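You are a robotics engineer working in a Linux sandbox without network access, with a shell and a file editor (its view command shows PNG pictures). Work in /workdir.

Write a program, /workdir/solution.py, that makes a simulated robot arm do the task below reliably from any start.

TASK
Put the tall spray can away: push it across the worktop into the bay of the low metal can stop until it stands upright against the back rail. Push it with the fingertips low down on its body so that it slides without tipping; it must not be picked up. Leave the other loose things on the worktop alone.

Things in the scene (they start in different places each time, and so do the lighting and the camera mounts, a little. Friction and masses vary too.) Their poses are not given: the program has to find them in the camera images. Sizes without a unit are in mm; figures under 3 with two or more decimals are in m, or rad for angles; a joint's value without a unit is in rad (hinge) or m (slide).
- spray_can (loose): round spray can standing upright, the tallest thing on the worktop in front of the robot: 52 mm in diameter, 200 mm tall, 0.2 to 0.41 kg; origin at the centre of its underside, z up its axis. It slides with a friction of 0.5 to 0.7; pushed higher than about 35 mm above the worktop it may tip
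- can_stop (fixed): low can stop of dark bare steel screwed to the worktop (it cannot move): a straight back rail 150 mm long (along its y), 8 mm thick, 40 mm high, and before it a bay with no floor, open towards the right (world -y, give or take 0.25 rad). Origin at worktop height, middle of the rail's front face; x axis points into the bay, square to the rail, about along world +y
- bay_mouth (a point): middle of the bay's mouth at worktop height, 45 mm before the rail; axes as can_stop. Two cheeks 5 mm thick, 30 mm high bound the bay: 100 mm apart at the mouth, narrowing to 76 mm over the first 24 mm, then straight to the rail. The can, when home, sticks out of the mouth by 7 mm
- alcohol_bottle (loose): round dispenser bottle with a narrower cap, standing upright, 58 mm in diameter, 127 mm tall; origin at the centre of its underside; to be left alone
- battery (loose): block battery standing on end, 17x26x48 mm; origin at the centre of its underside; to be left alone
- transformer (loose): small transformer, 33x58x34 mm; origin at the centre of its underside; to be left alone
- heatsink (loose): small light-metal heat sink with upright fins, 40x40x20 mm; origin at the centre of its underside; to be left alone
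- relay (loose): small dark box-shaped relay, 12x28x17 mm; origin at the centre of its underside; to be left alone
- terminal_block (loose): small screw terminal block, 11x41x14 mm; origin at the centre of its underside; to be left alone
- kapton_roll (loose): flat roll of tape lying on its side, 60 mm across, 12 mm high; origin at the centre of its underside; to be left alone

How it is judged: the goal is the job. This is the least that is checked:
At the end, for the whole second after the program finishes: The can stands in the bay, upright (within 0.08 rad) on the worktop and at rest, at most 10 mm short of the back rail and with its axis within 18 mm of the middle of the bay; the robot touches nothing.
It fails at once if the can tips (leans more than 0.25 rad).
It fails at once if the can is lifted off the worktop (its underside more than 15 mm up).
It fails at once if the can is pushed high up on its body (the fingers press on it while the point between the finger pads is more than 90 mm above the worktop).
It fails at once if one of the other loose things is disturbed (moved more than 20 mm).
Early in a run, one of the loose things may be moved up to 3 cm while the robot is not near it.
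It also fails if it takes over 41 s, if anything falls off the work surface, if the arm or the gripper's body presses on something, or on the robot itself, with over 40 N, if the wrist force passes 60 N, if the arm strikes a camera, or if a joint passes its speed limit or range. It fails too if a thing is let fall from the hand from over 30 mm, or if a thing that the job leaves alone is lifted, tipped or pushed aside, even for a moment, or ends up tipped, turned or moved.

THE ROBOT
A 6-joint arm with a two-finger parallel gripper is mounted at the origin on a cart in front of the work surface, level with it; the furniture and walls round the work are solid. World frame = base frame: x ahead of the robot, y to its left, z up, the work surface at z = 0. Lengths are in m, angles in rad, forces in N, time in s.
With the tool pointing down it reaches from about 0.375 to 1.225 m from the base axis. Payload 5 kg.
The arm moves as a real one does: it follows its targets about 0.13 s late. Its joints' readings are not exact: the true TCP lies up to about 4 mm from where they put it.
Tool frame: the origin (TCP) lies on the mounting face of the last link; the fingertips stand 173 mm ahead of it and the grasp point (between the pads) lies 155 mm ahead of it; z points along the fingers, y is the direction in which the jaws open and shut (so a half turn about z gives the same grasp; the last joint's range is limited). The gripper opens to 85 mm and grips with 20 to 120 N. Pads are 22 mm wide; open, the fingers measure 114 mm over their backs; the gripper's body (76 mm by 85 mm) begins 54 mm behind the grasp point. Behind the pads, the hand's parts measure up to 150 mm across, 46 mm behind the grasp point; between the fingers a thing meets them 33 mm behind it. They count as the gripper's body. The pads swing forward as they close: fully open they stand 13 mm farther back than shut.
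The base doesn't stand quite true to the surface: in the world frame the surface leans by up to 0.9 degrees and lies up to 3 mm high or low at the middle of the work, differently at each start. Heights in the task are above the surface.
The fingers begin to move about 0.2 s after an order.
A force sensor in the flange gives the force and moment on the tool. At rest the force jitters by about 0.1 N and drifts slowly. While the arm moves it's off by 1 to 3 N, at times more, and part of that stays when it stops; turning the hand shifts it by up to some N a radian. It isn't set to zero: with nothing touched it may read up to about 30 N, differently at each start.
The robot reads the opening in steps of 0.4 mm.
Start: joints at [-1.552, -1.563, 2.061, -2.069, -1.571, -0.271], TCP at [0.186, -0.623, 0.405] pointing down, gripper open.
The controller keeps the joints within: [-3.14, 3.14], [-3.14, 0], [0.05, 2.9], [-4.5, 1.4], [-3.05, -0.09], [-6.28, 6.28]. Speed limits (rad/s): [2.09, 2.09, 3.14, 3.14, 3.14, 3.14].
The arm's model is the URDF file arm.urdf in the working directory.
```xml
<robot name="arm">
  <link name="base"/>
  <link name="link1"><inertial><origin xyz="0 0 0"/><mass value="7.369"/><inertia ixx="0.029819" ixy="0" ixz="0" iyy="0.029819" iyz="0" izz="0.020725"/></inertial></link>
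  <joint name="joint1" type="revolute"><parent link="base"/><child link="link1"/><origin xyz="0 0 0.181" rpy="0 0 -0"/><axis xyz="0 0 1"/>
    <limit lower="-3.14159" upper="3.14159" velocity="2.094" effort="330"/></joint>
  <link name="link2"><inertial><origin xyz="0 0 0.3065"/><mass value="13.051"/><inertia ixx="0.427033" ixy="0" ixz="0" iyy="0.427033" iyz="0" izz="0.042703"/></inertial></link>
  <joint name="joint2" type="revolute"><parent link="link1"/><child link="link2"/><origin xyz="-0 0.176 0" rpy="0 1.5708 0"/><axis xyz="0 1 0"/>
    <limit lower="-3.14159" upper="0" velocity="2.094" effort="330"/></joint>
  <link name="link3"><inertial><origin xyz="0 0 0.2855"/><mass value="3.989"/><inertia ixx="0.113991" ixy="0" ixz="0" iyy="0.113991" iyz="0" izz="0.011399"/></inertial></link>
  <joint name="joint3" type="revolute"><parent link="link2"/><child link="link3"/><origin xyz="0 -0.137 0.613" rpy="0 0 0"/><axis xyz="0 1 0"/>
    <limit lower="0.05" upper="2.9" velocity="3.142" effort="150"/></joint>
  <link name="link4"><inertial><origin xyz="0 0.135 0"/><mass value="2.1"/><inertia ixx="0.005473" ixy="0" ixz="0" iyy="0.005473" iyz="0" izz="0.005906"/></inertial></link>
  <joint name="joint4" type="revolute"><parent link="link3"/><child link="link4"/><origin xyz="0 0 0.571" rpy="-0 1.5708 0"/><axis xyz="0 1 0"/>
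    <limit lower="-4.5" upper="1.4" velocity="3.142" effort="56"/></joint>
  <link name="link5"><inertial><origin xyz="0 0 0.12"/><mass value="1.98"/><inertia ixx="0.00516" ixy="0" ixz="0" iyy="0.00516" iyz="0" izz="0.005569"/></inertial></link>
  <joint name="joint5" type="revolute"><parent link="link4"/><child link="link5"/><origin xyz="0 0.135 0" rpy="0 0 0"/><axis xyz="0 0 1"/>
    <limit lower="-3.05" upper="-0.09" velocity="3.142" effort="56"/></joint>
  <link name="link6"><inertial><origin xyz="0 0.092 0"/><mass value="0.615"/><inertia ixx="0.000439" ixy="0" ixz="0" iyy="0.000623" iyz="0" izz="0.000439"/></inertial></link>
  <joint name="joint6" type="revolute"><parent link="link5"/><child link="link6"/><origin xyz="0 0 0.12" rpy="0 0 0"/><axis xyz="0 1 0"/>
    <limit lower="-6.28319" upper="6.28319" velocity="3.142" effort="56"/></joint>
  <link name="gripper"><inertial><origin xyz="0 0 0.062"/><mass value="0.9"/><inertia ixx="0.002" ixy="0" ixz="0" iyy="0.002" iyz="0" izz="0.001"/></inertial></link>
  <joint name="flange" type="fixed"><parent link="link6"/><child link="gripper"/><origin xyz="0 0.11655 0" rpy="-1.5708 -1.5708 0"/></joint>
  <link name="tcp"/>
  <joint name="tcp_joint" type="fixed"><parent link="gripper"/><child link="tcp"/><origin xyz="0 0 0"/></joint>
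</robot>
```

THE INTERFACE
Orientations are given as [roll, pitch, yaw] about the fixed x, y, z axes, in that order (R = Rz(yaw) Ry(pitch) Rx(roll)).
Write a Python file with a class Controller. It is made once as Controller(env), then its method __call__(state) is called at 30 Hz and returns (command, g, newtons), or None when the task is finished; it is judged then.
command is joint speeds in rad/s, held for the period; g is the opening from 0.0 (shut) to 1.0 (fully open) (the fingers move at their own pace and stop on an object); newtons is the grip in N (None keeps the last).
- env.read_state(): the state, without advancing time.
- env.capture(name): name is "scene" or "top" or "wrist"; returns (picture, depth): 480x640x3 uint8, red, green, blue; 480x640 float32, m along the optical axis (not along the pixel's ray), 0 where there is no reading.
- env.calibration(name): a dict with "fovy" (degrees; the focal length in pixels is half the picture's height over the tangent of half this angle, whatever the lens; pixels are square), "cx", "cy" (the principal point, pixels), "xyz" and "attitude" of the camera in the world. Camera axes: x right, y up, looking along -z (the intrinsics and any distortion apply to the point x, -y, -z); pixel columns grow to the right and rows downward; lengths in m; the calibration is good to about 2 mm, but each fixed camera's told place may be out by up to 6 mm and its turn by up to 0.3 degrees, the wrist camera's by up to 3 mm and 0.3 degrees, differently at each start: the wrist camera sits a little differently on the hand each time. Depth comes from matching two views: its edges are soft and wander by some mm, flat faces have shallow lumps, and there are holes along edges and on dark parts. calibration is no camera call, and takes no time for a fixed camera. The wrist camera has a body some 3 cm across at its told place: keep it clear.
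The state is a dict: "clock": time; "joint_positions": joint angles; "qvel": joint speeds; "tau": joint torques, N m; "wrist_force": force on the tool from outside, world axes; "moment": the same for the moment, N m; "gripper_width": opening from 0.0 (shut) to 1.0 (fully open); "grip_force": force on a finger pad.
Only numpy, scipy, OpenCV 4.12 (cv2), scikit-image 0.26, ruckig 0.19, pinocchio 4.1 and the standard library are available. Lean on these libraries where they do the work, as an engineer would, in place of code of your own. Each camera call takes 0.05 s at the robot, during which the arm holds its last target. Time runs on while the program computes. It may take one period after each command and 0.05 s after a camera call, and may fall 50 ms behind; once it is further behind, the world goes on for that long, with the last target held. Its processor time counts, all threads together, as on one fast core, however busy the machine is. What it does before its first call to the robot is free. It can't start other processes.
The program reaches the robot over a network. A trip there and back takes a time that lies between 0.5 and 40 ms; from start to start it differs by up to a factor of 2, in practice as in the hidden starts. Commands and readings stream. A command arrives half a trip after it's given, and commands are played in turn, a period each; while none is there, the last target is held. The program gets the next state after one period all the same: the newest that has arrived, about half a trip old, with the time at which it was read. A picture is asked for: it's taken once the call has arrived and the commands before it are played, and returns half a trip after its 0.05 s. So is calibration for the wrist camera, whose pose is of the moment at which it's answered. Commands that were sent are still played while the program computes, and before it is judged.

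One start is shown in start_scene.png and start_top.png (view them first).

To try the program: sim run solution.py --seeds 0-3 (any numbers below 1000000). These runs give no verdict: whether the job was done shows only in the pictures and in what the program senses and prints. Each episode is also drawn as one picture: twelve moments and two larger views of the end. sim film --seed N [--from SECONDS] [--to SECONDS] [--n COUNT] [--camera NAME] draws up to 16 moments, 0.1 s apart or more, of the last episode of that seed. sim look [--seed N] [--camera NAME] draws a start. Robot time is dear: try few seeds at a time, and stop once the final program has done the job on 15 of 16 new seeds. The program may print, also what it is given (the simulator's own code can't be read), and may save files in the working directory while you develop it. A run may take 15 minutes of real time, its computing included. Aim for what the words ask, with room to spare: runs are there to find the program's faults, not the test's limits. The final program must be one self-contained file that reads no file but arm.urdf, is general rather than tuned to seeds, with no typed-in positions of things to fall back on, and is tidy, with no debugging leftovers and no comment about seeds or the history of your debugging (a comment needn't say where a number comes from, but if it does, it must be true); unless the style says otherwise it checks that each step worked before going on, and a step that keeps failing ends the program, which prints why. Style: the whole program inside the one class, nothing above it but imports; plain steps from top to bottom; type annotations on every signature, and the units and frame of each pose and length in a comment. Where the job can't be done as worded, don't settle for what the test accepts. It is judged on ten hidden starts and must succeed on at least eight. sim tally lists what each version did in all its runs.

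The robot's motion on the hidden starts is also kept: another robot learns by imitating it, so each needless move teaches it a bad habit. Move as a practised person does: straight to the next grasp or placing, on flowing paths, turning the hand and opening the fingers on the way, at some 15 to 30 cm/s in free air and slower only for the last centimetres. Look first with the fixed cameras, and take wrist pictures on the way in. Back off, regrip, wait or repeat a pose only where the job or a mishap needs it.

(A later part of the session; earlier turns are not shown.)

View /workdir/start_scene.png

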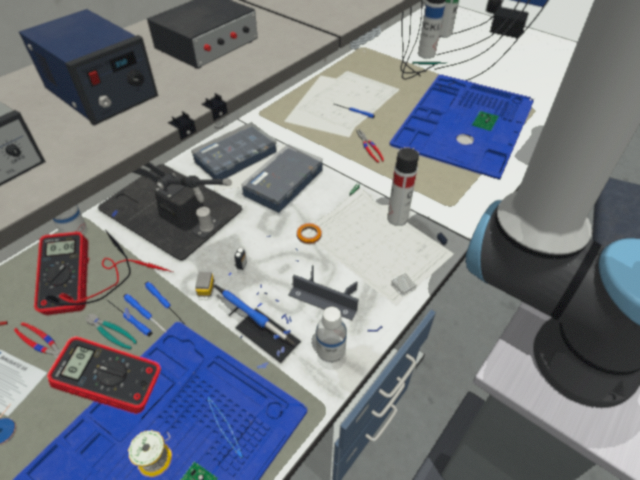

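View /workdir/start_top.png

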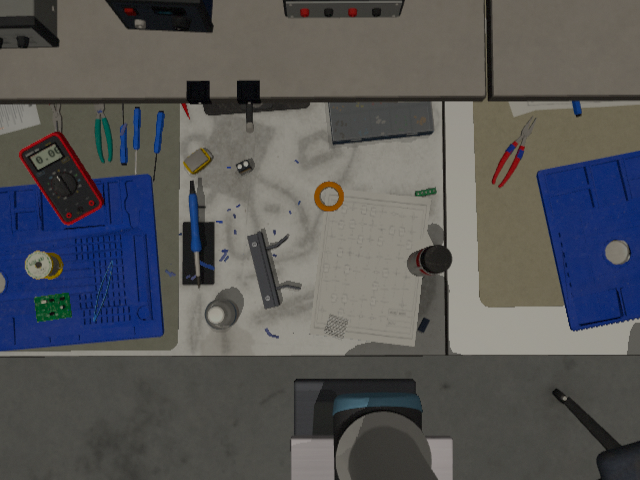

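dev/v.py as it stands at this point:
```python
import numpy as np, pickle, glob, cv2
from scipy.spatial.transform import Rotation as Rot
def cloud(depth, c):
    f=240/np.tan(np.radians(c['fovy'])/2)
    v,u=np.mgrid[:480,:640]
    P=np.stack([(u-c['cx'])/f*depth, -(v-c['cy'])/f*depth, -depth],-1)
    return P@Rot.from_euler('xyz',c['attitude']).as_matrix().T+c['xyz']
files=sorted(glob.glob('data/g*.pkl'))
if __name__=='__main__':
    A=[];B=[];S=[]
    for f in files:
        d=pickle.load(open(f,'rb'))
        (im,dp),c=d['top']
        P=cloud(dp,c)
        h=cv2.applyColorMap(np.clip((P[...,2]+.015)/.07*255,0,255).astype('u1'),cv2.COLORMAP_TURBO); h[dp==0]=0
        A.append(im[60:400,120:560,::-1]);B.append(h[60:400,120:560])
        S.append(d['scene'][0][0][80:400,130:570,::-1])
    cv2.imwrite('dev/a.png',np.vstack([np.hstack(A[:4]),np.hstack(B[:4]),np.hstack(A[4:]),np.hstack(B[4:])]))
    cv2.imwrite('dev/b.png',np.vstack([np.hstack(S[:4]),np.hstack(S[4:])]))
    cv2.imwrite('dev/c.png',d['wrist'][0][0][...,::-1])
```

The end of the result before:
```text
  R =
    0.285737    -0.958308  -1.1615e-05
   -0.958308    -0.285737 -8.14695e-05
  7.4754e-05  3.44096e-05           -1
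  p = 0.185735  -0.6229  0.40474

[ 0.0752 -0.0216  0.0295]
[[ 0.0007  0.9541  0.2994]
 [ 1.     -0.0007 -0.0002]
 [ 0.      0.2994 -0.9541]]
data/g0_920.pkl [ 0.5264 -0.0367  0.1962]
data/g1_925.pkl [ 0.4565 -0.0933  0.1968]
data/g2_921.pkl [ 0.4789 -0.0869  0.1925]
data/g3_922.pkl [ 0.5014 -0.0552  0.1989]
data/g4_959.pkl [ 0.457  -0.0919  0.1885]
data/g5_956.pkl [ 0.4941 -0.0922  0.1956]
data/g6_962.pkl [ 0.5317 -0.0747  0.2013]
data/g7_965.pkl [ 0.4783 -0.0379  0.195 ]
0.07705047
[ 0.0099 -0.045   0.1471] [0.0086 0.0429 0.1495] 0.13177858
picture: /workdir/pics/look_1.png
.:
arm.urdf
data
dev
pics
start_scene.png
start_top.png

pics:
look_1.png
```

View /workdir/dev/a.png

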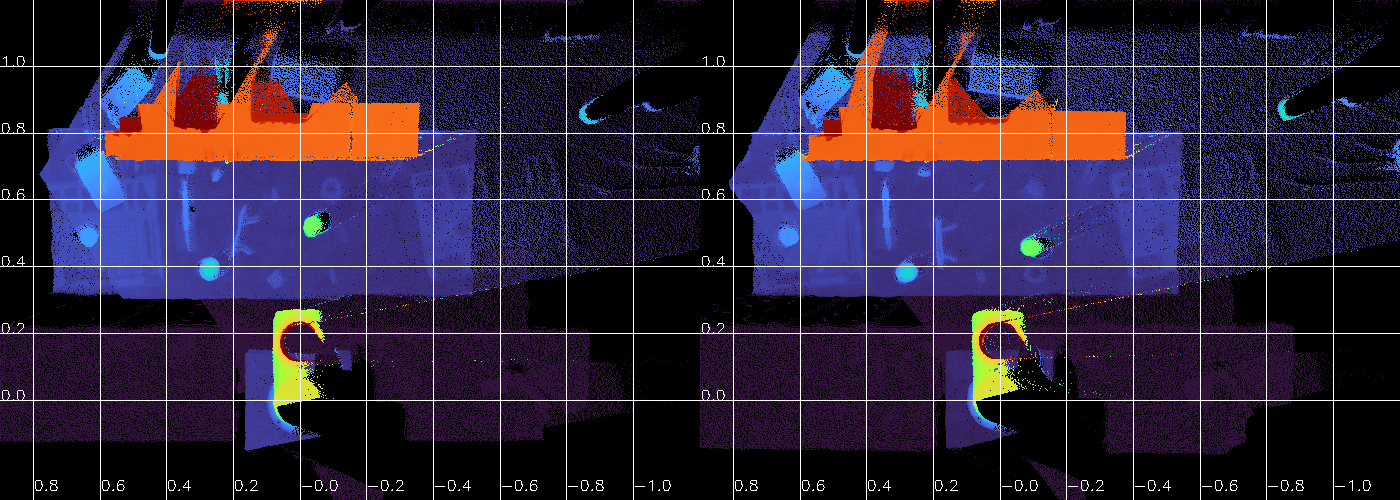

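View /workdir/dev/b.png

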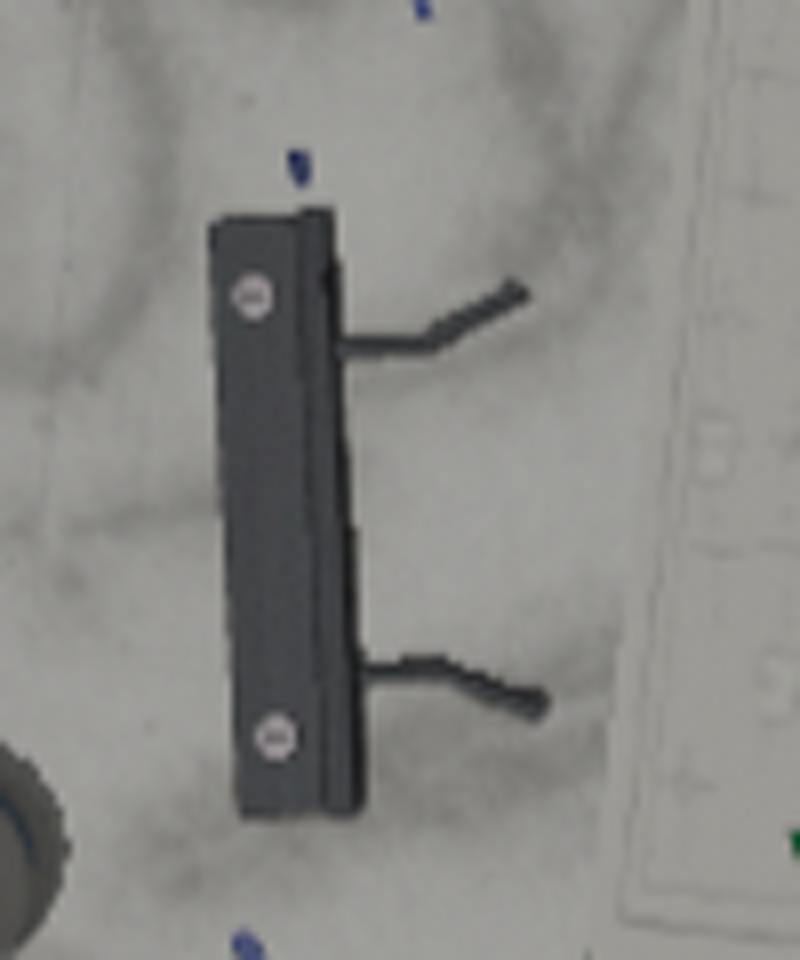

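```bash
cd /workdir; cat > dev/p.py <<'E'
import sys,time; sys.path.insert(0,'dev')
from v import *
np.set_printoptions(precision=4,suppress=True)
WALLS=np.array([[.004,-.071,.004,.071,.004,.04]]+[w for s in(1,-1) for w in([0,s*.0405,-.021,s*.0405,.0025,.03],[-.021,s*.0405,-.044,s*.052,.0025,.03])])
def plane(P):
    co=np.array([0,0,np.median(P[:,2])]); A=np.c_[P[:,:2],np.ones(len(P))]
    for b in(.015,.008,.004,.003):
        k=abs(P[:,2]-A@co)<b; co=np.linalg.lstsq(A[k],P[k,2],rcond=None)[0]
    return co
def wd(xy):
    a=WALLS[:,:2];d=WALLS[:,2:4]-a
    r=xy[...,None,:]-a; t=np.clip((r*d).sum(-1)/(d*d).sum(-1),0,1)
    return np.linalg.norm(r-t[...,None]*d,axis=-1)-WALLS[:,4]
def top(dp,c):
    P=cloud(dp,c); ok=(dp>0)&(P[...,0]>.3)&(P[...,0]<.8)&(abs(P[...,1])<.4)
    Q=P[ok]; co=plane(Q[abs(Q[:,2])<.03][::5]); Q[:,2]-=Q[:,:2]@co[:2]+co[2]
    cell=.003; ij=((Q[:,:2]-[.3,-.4])/cell).astype(int); sh=(167,267)
    H=np.zeros(sh,'f4'); np.maximum.at(H,tuple(ij.T),Q[:,2])
    g=np.stack(np.mgrid[-30:31,-30:31],-1)*cell
    res=[]
    for yaw in np.pi/2+np.arange(-.36,.37,.03):
        R=Rot.from_euler('z',yaw).as_matrix()[:2,:2]; l=g@R
        T=((wd(l)<.001)*WALLS[:,5]).max(-1).astype('f4'); T=cv2.GaussianBlur(T,(0,0),1.2)
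        T=T[:,8:42]
        m=cv2.matchTemplate(np.minimum(H,.05),T,cv2.TM_CCOEFF_NORMED); i,j=np.unravel_index(m.argmax(),m.shape)
        m2=m.copy(); m2[max(i-15,0):i+15,max(j-15,0):j+15]=0
        res.append((m.max(),.3+(i+30.5)*cell,-.4+(j+30.5)*cell,yaw,m2.max()))
    k=(abs(Q[:,2]-.2)<.015)&(Q[:,0]<.68)
    return co,np.array(max(res)),max(r[4] for r in res),Q[k].mean(0),k.sum()
if __name__=='__main__':
  for f in files:
    d=pickle.load(open(f,'rb'))
    for n in('top','top2'):
        t=time.time(); (im,dp),c=d[n]; print(*top(dp,c),round(time.time()-t,2))
E
python dev/p.py
```

```text
[-0.0011  0.006   0.0006] [0.8876 0.5085 0.2075 1.3308 0.5385] 0.72987133 [ 0.5269 -0.0376  0.1965] 527 0.08
[-0.0006  0.0064  0.0003] [0.8796 0.5085 0.2075 1.3008 0.5684] 0.73619604 [ 0.5227 -0.038   0.1973] 497 0.06
[ 0.0143 -0.0013 -0.0076] [0.9136 0.4695 0.1985 1.6008 0.774 ] 0.7740307 [ 0.4562 -0.0947  0.1974] 541 0.07
[ 0.0144 -0.0013 -0.0077] [0.9111 0.4695 0.1985 1.6008 0.7772] 0.777163 [ 0.4548 -0.0958  0.1965] 520 0.06
[-0.013   0.0011  0.0019] [0.895  0.4935 0.2705 1.7808 0.6108] 0.7358556 [ 0.478  -0.0888  0.1968] 538 0.07
[-0.0126  0.0008  0.0018] [0.9096 0.4905 0.2675 1.7808 0.574 ] 0.7056736 [ 0.4775 -0.0882  0.1962] 540 0.06
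[ 0.0049  0.0099 -0.0001] [0.9154 0.4845 0.2105 1.3608 0.546 ] 0.6769889 [ 0.5017 -0.0556  0.1971] 529 0.07
[ 0.0049  0.0102 -0.0002] [0.909  0.4875 0.2105 1.3608 0.5529] 0.67322624 [ 0.5035 -0.0553  0.1978] 508 0.06
[ 0.0007  0.0109 -0.0081] [0.8791 0.5115 0.2495 1.4808 0.5515] 0.71333665 [ 0.456  -0.0936  0.1969] 506 0.06
[ 0.0015  0.0104 -0.0086] [0.8867 0.5115 0.2495 1.4808 0.5776] 0.7041502 [ 0.4541 -0.0935  0.1967] 486 0.06
[-0.0092 -0.0035  0.003 ] [0.9102 0.5175 0.2255 1.3308 0.566 ] 0.69413865 [ 0.4927 -0.0935  0.1967] 519 0.06
[-0.0095 -0.0038  0.0033] [0.8543 0.5175 0.2255 1.3308 0.532 ] 0.6838973 [ 0.4967 -0.0928  0.1954] 556 0.06
[-0.008  -0.0018  0.0092] [0.9125 0.4995 0.2105 1.4808 0.5757] 0.7648978 [ 0.5321 -0.0756  0.1965] 501 0.06
[-0.0088 -0.0016  0.0097] [0.9032 0.4965 0.2105 1.5108 0.6559] 0.74699724 [ 0.5327 -0.0747  0.1964] 490 0.06
[ 0.0125  0.0117 -0.0071] [0.9098 0.5025 0.2555 1.4508 0.5942] 0.724238 [ 0.4792 -0.0391  0.1967] 472 0.06
[ 0.0131  0.0117 -0.0074] [0.9055 0.5025 0.2555 1.4508 0.5622] 0.7016749 [ 0.4809 -0.0387  0.1965] 556 0.06
```

```bash
cd /workdir; cat > dev/explore.py <<'E'
import numpy as np, pickle, os, sys, cv2, pinocchio as pin
sys.path.insert(0,'/workdir/dev')
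from scipy.interpolate import BPoly, CubicHermiteSpline
from scipy.spatial.transform import Rotation as Rot
import p as per
class Controller:
    TIP=np.array([.011,0,.171])
    def __init__(s, env):
        s.env=env; s.m=pin.buildModelFromUrdf('arm.urdf'); s.d=s.m.createData(); s.f=s.m.getFrameId('tcp')
        s.st=env.read_state(); s.q=s.st['joint_positions'].copy(); s.log=[]; s.pics=[]; s.cal=env.calibration('wrist'); s.q0=s.q.copy()
        s.gen=s.run()
    def __call__(s, st):
        s.st=st; r=next(s.gen,None); s.log.append((st,s.q.copy(),s.p.copy()))
        if r is None: pickle.dump((s.log,s.pics,s.cal,s.q0,s.top),open(f'/workdir/data/e_{s.can[0]:.3f}.pkl','wb'))
        return r
    def fk(s,q):
        pin.framesForwardKinematics(s.m,s.d,q); return s.d.oMf[s.f].copy()
    def step(s,p):
        R=Rot.from_euler('ZYZ',[p[3],-p[4],-p[5]]).as_matrix()@np.diag([1,-1,-1]); T=pin.SE3(R,p[:3]-R@s.TIP); q=s.q.copy()
        for _ in range(3):
            e=pin.log(s.fk(q).actInv(T)).vector
            q+=np.linalg.solve(pin.computeFrameJacobian(s.m,s.d,q,s.f),e)
        v=(q-s.q)*30; s.v=(p-s.p)*30; s.p=p; s.q=q
        return v,32/85,40
    def glide(s,g,v,T,shots=()):
        b=BPoly.from_derivatives([0,T],[[s.p,s.v,0*v],[g,v,0*v]])
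        for i,t in enumerate(np.linspace(0,T,round(T*30)+1)[1:]):
            if i in shots: s.shot()
            yield s.step(b(t))
    def shot(s):
        a=s.env.read_state(); im=s.env.capture('wrist'); b=s.env.read_state(); s.pics.append((im,a,b,s.q.copy()))
    def run(s):
        (im,dp),c=s.top=(s.env.capture('top'),s.env.calibration('top'))
        co,st,_,can,_=per.top(dp,c); s.can=can; print(co,st,can)
        yaw=st[3]; u=np.array([np.cos(yaw),np.sin(yaw)]); home=st[1:3]-.026*u; can=can[:2]
        d=home-.04*u-can; h=np.arctan2(d[1],d[0]); w=d/np.linalg.norm(d)
        T=s.fk(s.q); tilt=np.radians(50)
        s.p=np.r_[T.act(s.TIP),h,0,h-np.arctan2(T.rotation[1,0],T.rotation[0,0])]; s.v=np.zeros(6)
        yield from s.glide(np.r_[can-.14*w,.11,h,tilt,0],np.r_[.13*w,-.11,0,0,0],2.9,(60,70,80))
        yield from s.glide(np.r_[can-.035*w,.03,h,tilt,0],np.r_[.035*w,0,0,0,0],1.4,(0,14,28))
        a=can-.0145*w; L=np.linalg.norm(home-a)
        path=CubicHermiteSpline([0,L],[a,home],[w,u]); x=0; v=.035; shots=[.16,.12,.08,.04]; f0=None
        while x<L+.015:
            v=min(v+.25/30,.035 if x<.02 else .1,np.sqrt(.012**2+.4*max(L-.012-x,0))); x+=v/30
            if shots and L-x<shots[0]: shots.pop(0); s.shot()
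            t=path(min(x,L),1); t/=np.linalg.norm(t); c=path(min(x,L))+max(x-L,0)*u
            if L-x<.015:
                f=s.st['wrist_force'][:2]@u
                if f0 is None: f0=f
                if f0-f>6: print('hit',x-L,s.st['clock']); break
            yield s.step(np.r_[c-.0205*t,.03,np.arctan2(t[1],t[0]),tilt,0])
        s.v*=0
        yield from s.glide(s.p+np.r_[-.02*u,.003,0,0,0],np.r_[-.08*u,.04,0,0,0],.5)
        yield from s.glide(s.p+np.r_[-.06*u,.06,0,0,0],np.zeros(6),.9)
        for _ in range(12): yield s.step(s.p)
        s.shot(); s.pics.append((s.env.capture('top'),None,None,None))
E
sim run dev/explore.py --seeds 0-1; ls data pics
```

```text
seed 0: stopped at 7.79 s: the force at the wrist passed 60 N (7.79 s, 0.09 s of it while the program computed)
  peaks (forces smoothed over 0.04 s; joint_speed as a share of its limit): {'wrist_N': 66.42, 'joint_speed': 0.51}
  printed:
    [-0.0011  0.006   0.0006] [0.8876 0.5085 0.2075 1.3308 0.5385] [ 0.5269 -0.0376  0.1965]
    hit -0.013388245230308266 7.7417
seed 1: ran (14.44 s, 0.1 s of it while the program computed)
  peaks (forces smoothed over 0.04 s; joint_speed as a share of its limit): {'wrist_N': 20.73, 'joint_speed': 0.51}
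  printed:
    [-0.013   0.0011  0.0019] [0.895  0.4935 0.2705 1.7808 0.6108] [ 0.478  -0.0888  0.1968]
seed 0 drawn, picture: /workdir/pics/film_10_0.png
seed 1 drawn, picture: /workdir/pics/film_10_1.png
2 run
data:
e_0.478.pkl
g0_920.pkl
g1_925.pkl
g2_921.pkl
g3_922.pkl
g4_959.pkl
g5_956.pkl
g6_962.pkl
g7_965.pkl

pics:
film_10_0.png
film_10_1.png
look_1.png
```

View /workdir/pics/film_10_0.png

View /workdir/pics/film_10_1.png

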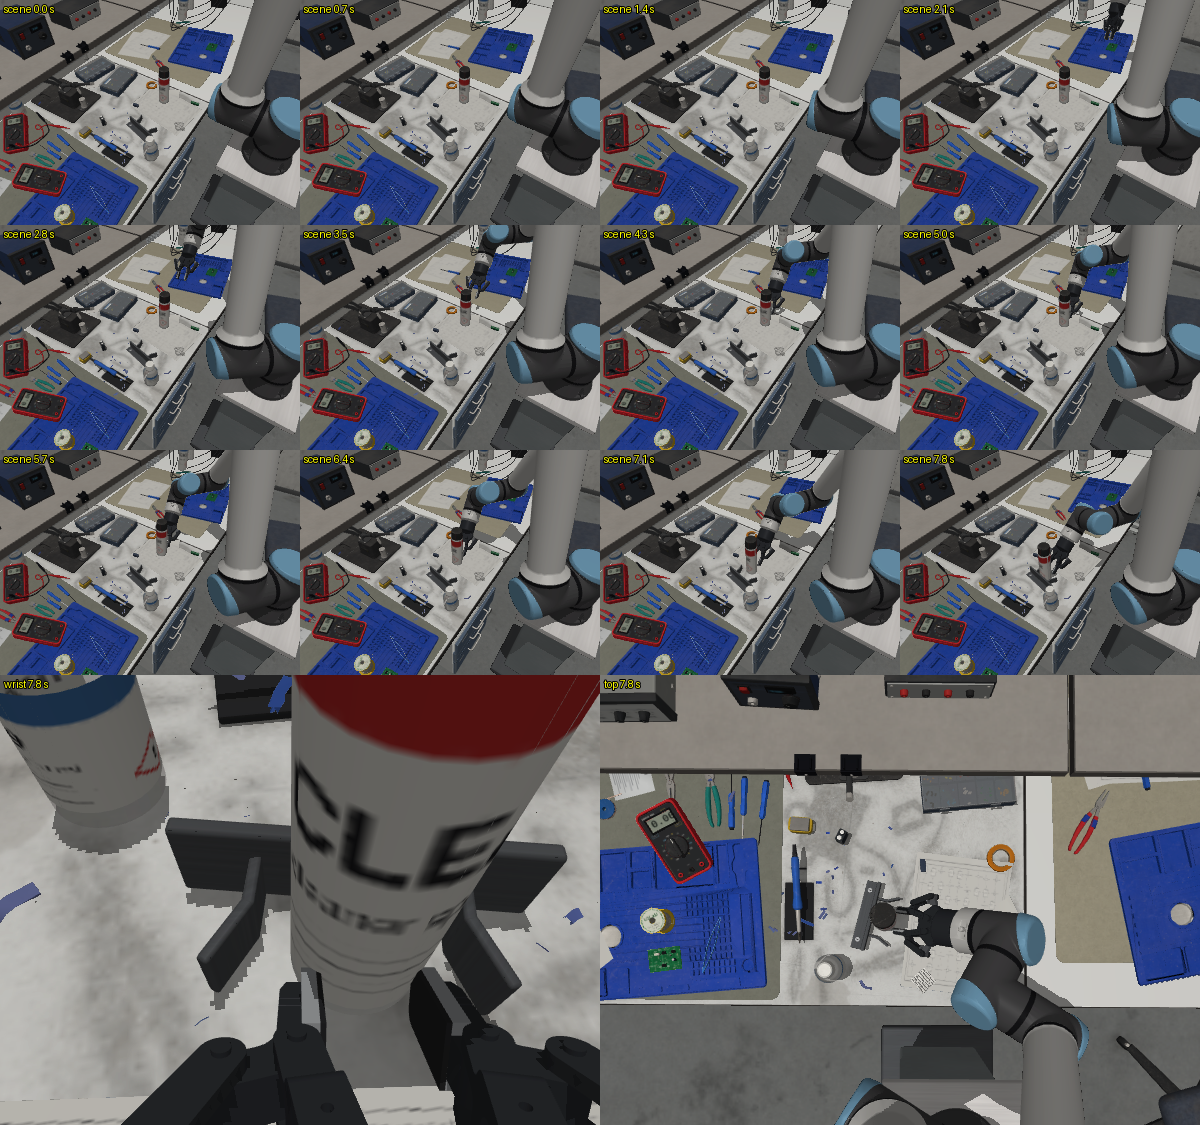

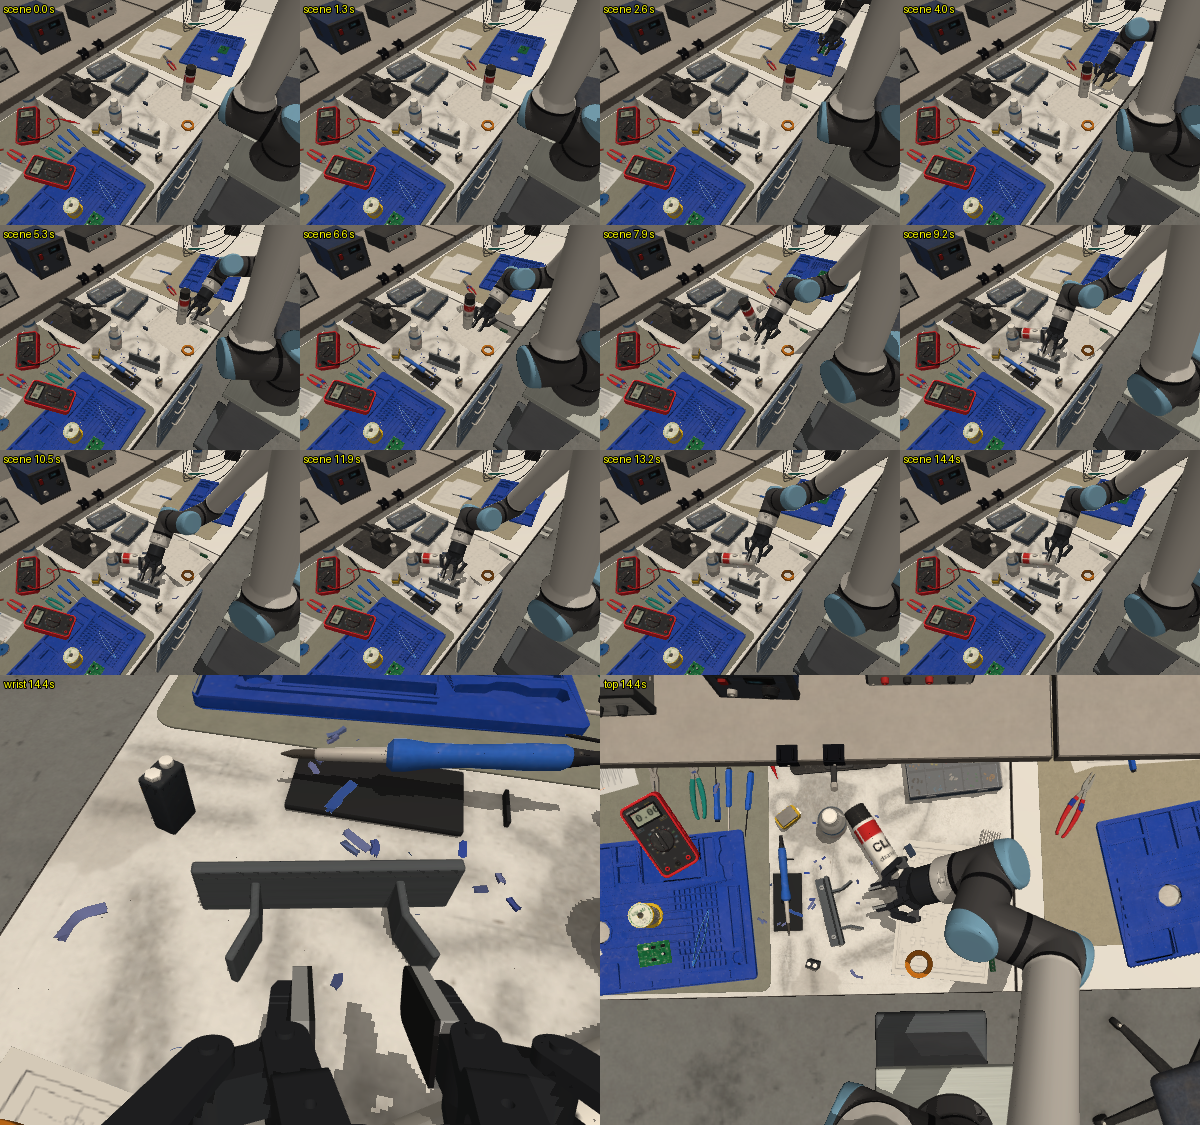

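```bash
cd /workdir; cat > dev/a.py <<'E'
import sys; sys.path.insert(0,'dev')
from v import *
import pinocchio as pin, p as per
np.set_printoptions(precision=4,suppress=True,linewidth=200)
m=pin.buildModelFromUrdf('arm.urdf'); D=m.createData(); fid=m.getFrameId('tcp')
def fk(q): pin.framesForwardKinematics(m,D,q); return D.oMf[fid].copy()
log,pics,cal,q0,top=pickle.load(open(sys.argv[1],'rb'))
for i,(st,q,p) in enumerate(log):
    if i%4==0 and 60<i<280: print(i,round(st['clock'],3),p[:4],fk(st['joint_positions']).act(np.array([.011,0,.171])),st['wrist_force'].round(1),round(st['gripper_width']*85,1))
M=fk(q0).actInv(pin.SE3(Rot.from_euler('xyz',cal['attitude']).as_matrix(),cal['xyz']))
ims=[];hs=[]
for (im,dp),a,b,q in pics[:-1]:
    T=fk(b['joint_positions'])*M; c=dict(cal,xyz=T.translation,attitude=Rot.from_matrix(T.rotation).as_euler('xyz'))
    P=cloud(dp,c); Q=P[dp>0]; co=per.plane(Q[(abs(Q[:,2])<.03)][::10]); print(a['clock'],b['clock'],T.translation,co,co@[.5,0,1])
    h=cv2.applyColorMap(np.clip((P[...,2]+.015)/.07*255,0,255).astype('u1'),cv2.COLORMAP_TURBO); h[dp==0]=0
    ims.append(cv2.resize(im[...,::-1],(400,300)));hs.append(cv2.resize(h,(400,300)))
cv2.imwrite('dev/a.png',np.vstack([np.hstack(ims[:5]),np.hstack(hs[:5]),np.hstack(ims[5:10]),np.hstack(hs[5:10])]))
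E
python dev/a.py data/e_0.478.pkl; sim film --seed 1 --from 4.5 --to 8 --n 16 --camera wrist
```

View /workdir/dev/a.png

```text
64 2.342 [ 0.4279 -0.3409  0.1823  1.4717] [ 0.4115 -0.3684  0.1926] [-1.3 -1.6  0.2] 32.2
68 2.475 [ 0.4404 -0.3165  0.1712  1.4717] [ 0.4258 -0.3445  0.1835] [-1.1 -2.2 -1. ] 32.2
72 2.658 [ 0.45   -0.294   0.159   1.4717] [ 0.4409 -0.3151  0.1701] [-1.8 -2.5  0.7] 32.2
76 2.792 [ 0.4566 -0.2734  0.1458  1.4717] [ 0.4489 -0.2969  0.1602] [-2.2 -2.3  0.6] 32.2
80 2.925 [ 0.4608 -0.2545  0.1318  1.4717] [ 0.4556 -0.2767  0.1475] [-2.7 -2.5 -0.3] 32.2
84 3.108 [ 0.4632 -0.2367  0.1173  1.4717] [ 0.4605 -0.2558  0.1325] [-1.9 -3.5 -0.7] 32.2
88 3.292 [ 0.465  -0.2195  0.1027  1.4717] [ 0.4634 -0.2339  0.1149] [-2.  -0.9 -2. ] 32.2
92 3.425 [ 0.4666 -0.2028  0.0884  1.4717] [ 0.465  -0.2212  0.104 ] [-1.4 -2.1 -0.3] 32.2
96 3.558 [ 0.4682 -0.1875  0.0749  1.4717] [ 0.4665 -0.2053  0.0903] [-2.9 -2.6 -1.3] 32.2
100 3.692 [ 0.4695 -0.174   0.0628  1.4717] [ 0.468  -0.1899  0.0769] [-3.  -2.7 -1.6] 32.2
104 3.883 [ 0.4707 -0.1625  0.0524  1.4717] [ 0.4695 -0.174   0.0628] [-2.4 -2.9 -0.5] 32.2
108 4.017 [ 0.4716 -0.1529  0.044   1.4717] [ 0.4706 -0.1641  0.0538] [-2.8 -2.1 -1.2] 32.2
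112 4.15 [ 0.4724 -0.1451  0.0378  1.4717] [ 0.4715 -0.1545  0.0454] [-2.1 -2.5 -0.5] 32.2
116 4.333 [ 0.473  -0.1386  0.0335  1.4717] [ 0.4724 -0.1442  0.0372] [-2.7 -2.1 -0.7] 32.2
120 4.467 [ 0.4735 -0.1332  0.0311  1.4717] [ 0.4729 -0.1393  0.034 ] [-2.4 -2.4 -1. ] 32.2
124 4.6 [ 0.474  -0.1283  0.0301  1.4717] [ 0.4735 -0.134   0.0316] [-2.  -2.6 -0.5] 32.2
128 4.733 [ 0.4745 -0.1236  0.03    1.4717] [ 0.4739 -0.129   0.0304] [-2.2 -2.4 -0.6] 32.2
132 4.867 [ 0.4749 -0.1189  0.03    1.4665] [ 0.4744 -0.1243  0.0301] [-2.1 -3.3 -0.9] 32.2
136 5.0 [ 0.4753 -0.1143  0.03    1.4616] [ 0.4748 -0.1197  0.03  ] [-3.  -3.6 -0.4] 32.2
140 5.133 [ 0.4757 -0.1096  0.03    1.4569] [ 0.4752 -0.115   0.03  ] [-2.  -2.8 -0.4] 32.2
144 5.267 [ 0.4761 -0.1049  0.03    1.4525] [ 0.4757 -0.1103  0.03  ] [-2.5 -2.6 -1.1] 32.2
148 5.4 [ 0.4767 -0.0994  0.03    1.4476] [ 0.4761 -0.1057  0.03  ] [-2.7 -3.5 -0.9] 32.2
152 5.533 [ 0.4778 -0.0898  0.03    1.4399] [ 0.4767 -0.1     0.03  ] [-2.1 -3.1 -0.5] 32.2
156 5.667 [ 0.4794 -0.0766  0.03    1.4311] [ 0.4778 -0.0909  0.03  ] [-2.6 -3.7 -1.2] 32.2
160 5.8 [ 0.4812 -0.0633  0.03    1.4243] [ 0.4793 -0.0785  0.03  ] [-2.4 -2.9 -1.4] 32.2
164 5.933 [ 0.4831 -0.0499  0.03    1.4195] [ 0.481  -0.0652  0.03  ] [-2.7 -2.7 -1.4] 32.2
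168 6.067 [ 0.4851 -0.0365  0.03    1.4167] [ 0.4829 -0.0519  0.03  ] [-2.2 -3.2 -0.5] 32.2
172 6.2 [ 0.4872 -0.0231  0.03    1.416 ] [ 0.4849 -0.0385  0.03  ] [-3.4 -2.  -0.6] 32.2
176 6.333 [ 0.4893 -0.0097  0.03    1.4172] [ 0.4869 -0.0251  0.03  ] [-3.  -2.4 -1.6] 32.2
180 6.467 [0.4914 0.0037 0.03   1.4204] [ 0.489  -0.0117  0.03  ] [-2.5 -2.6 -1.5] 32.2
184 6.6 [0.4935 0.017  0.03   1.4256] [0.4912 0.0016 0.03  ] [-2.5 -2.3 -1.3] 32.2
188 6.733 [0.4956 0.0304 0.03   1.4328] [0.4932 0.015  0.03  ] [-3.  -3.8 -0.3] 32.2
192 6.867 [0.4975 0.0438 0.03   1.4421] [0.4953 0.0284 0.03  ] [-2.1 -2.2 -1. ] 32.2
196 7.0 [0.4994 0.0571 0.03   1.4534] [0.4973 0.0418 0.03  ] [-2.9 -2.9 -0.9] 32.2
200 7.183 [0.5012 0.0705 0.03   1.4668] [0.4997 0.0591 0.03  ] [-3.5 -2.1 -1.5] 32.2
204 7.317 [0.5028 0.0838 0.03   1.4823] [0.5011 0.0693 0.03  ] [-3.3 -3.6 -0.5] 32.2
208 7.45 [0.5042 0.0971 0.03   1.4999] [0.5026 0.0819 0.03  ] [-2.6 -2.6 -0.1] 32.2
212 7.633 [0.5055 0.1104 0.03   1.5197] [0.5044 0.0991 0.03  ] [-2.5 -2.3 -0.9] 32.2
216 7.767 [0.5064 0.1237 0.03   1.5417] [0.5054 0.1092 0.03  ] [-2.5 -3.4  0. ] 32.2
220 7.9 [0.5072 0.137  0.03   1.5658] [0.5063 0.1218 0.03  ] [-2.7 -2.6 -0.6] 32.2
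224 8.092 [0.5076 0.1502 0.03   1.5922] [0.5072 0.1394 0.03  ] [-2.6 -2.2 -0.6] 32.2
228 8.225 [0.5077 0.1635 0.03   1.6207] [0.5076 0.1491 0.03  ] [-2.9 -2.6 -1. ] 32.2
232 8.358 [0.5075 0.1767 0.03   1.6514] [0.5077 0.1616 0.03  ] [-2.9 -3.  -1. ] 32.2
236 8.542 [0.5069 0.19   0.03   1.6842] [0.5074 0.1787 0.03  ] [-2.6 -2.  -1.3] 32.2
240 8.675 [0.506  0.2015 0.03   1.7144] [0.5069 0.1887 0.03  ] [-2.7 -3.  -1.5] 32.2
244 8.808 [0.5052 0.2093 0.03   1.7358] [0.5062 0.1996 0.03  ] [-1.9 -2.7 -0.8] 32.2
248 8.942 [0.5048 0.2132 0.03   1.7469] [0.5054 0.2077 0.03  ] [-2.9 -2.5 -1.4] 32.2
252 9.075 [0.5046 0.2148 0.03   1.7514] [0.5049 0.2123 0.03  ] [-2.4 -2.9 -1. ] 32.2
256 9.208 [0.5044 0.2164 0.03   1.7559] [0.5046 0.2145 0.03  ] [-2.4 -2.9 -0.3] 32.2
260 9.342 [0.5042 0.218  0.03   1.7604] [0.5044 0.2162 0.03  ] [-2.7 -2.8 -0.8] 32.2
264 9.475 [0.504  0.2196 0.03   1.765 ] [0.5042 0.2178 0.03  ] [-2.4 -3.  -0.8] 32.2
268 9.608 [0.5038 0.2212 0.03   1.7696] [0.504  0.2194 0.03  ] [-2.5 -2.5 -0.6] 32.2
272 9.742 [0.5035 0.2228 0.03   1.7742] [0.5038 0.2209 0.03  ] [-2.2 -2.8 -0. ] 32.2
276 9.875 [0.5033 0.2243 0.03   1.7788] [0.5036 0.2225 0.03  ] [-2.5 -2.8 -0.6] 32.2
2.15 2.2083 [ 0.4121 -0.4279  0.3494] [ 0.0345  0.0114 -0.0058] 0.011435646136385435
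2.5417 2.5917 [ 0.4237 -0.3781  0.3207] [ 0.0204  0.0008 -0.0076] 0.0025706442988205763
2.925 2.975 [ 0.4315 -0.3326  0.2839] [ 0.0005 -0.0046 -0.0029] -0.002686913269364929
3.2083 3.2583 [ 0.4351 -0.3019  0.2578] [-0.0095 -0.006   0.0006] -0.004145976675400389
3.725 3.7833 [ 0.4407 -0.2452  0.2087] [-0.011  -0.0031  0.0022] -0.003328139055841114
4.25 4.3 [ 0.4442 -0.2103  0.1784] [-0.0093 -0.0013  0.0038] -0.0008424367045868362
7.1 7.15 [ 0.47   -0.0075  0.1701] [-0.0117 -0.0099  0.0077] 0.0019198045361945772
7.55 7.6 [0.4779 0.0311 0.1701] [-0.0113 -0.0086  0.0076] 0.001912484647387626
8.0 8.0583 [0.4853 0.0701 0.1701] [-0.0107 -0.0061  0.007 ] 0.0016196386595402953
8.4583 8.5083 [0.4913 0.1075 0.1701] [-0.0095 -0.0034  0.006 ] 0.0012757695529922713
13.0417 13.0917 [0.5096 0.0916 0.2331] [-0.0102  0.0012  0.0058] 0.0006847814886458328
picture: /workdir/pics/part_0_1.png
```

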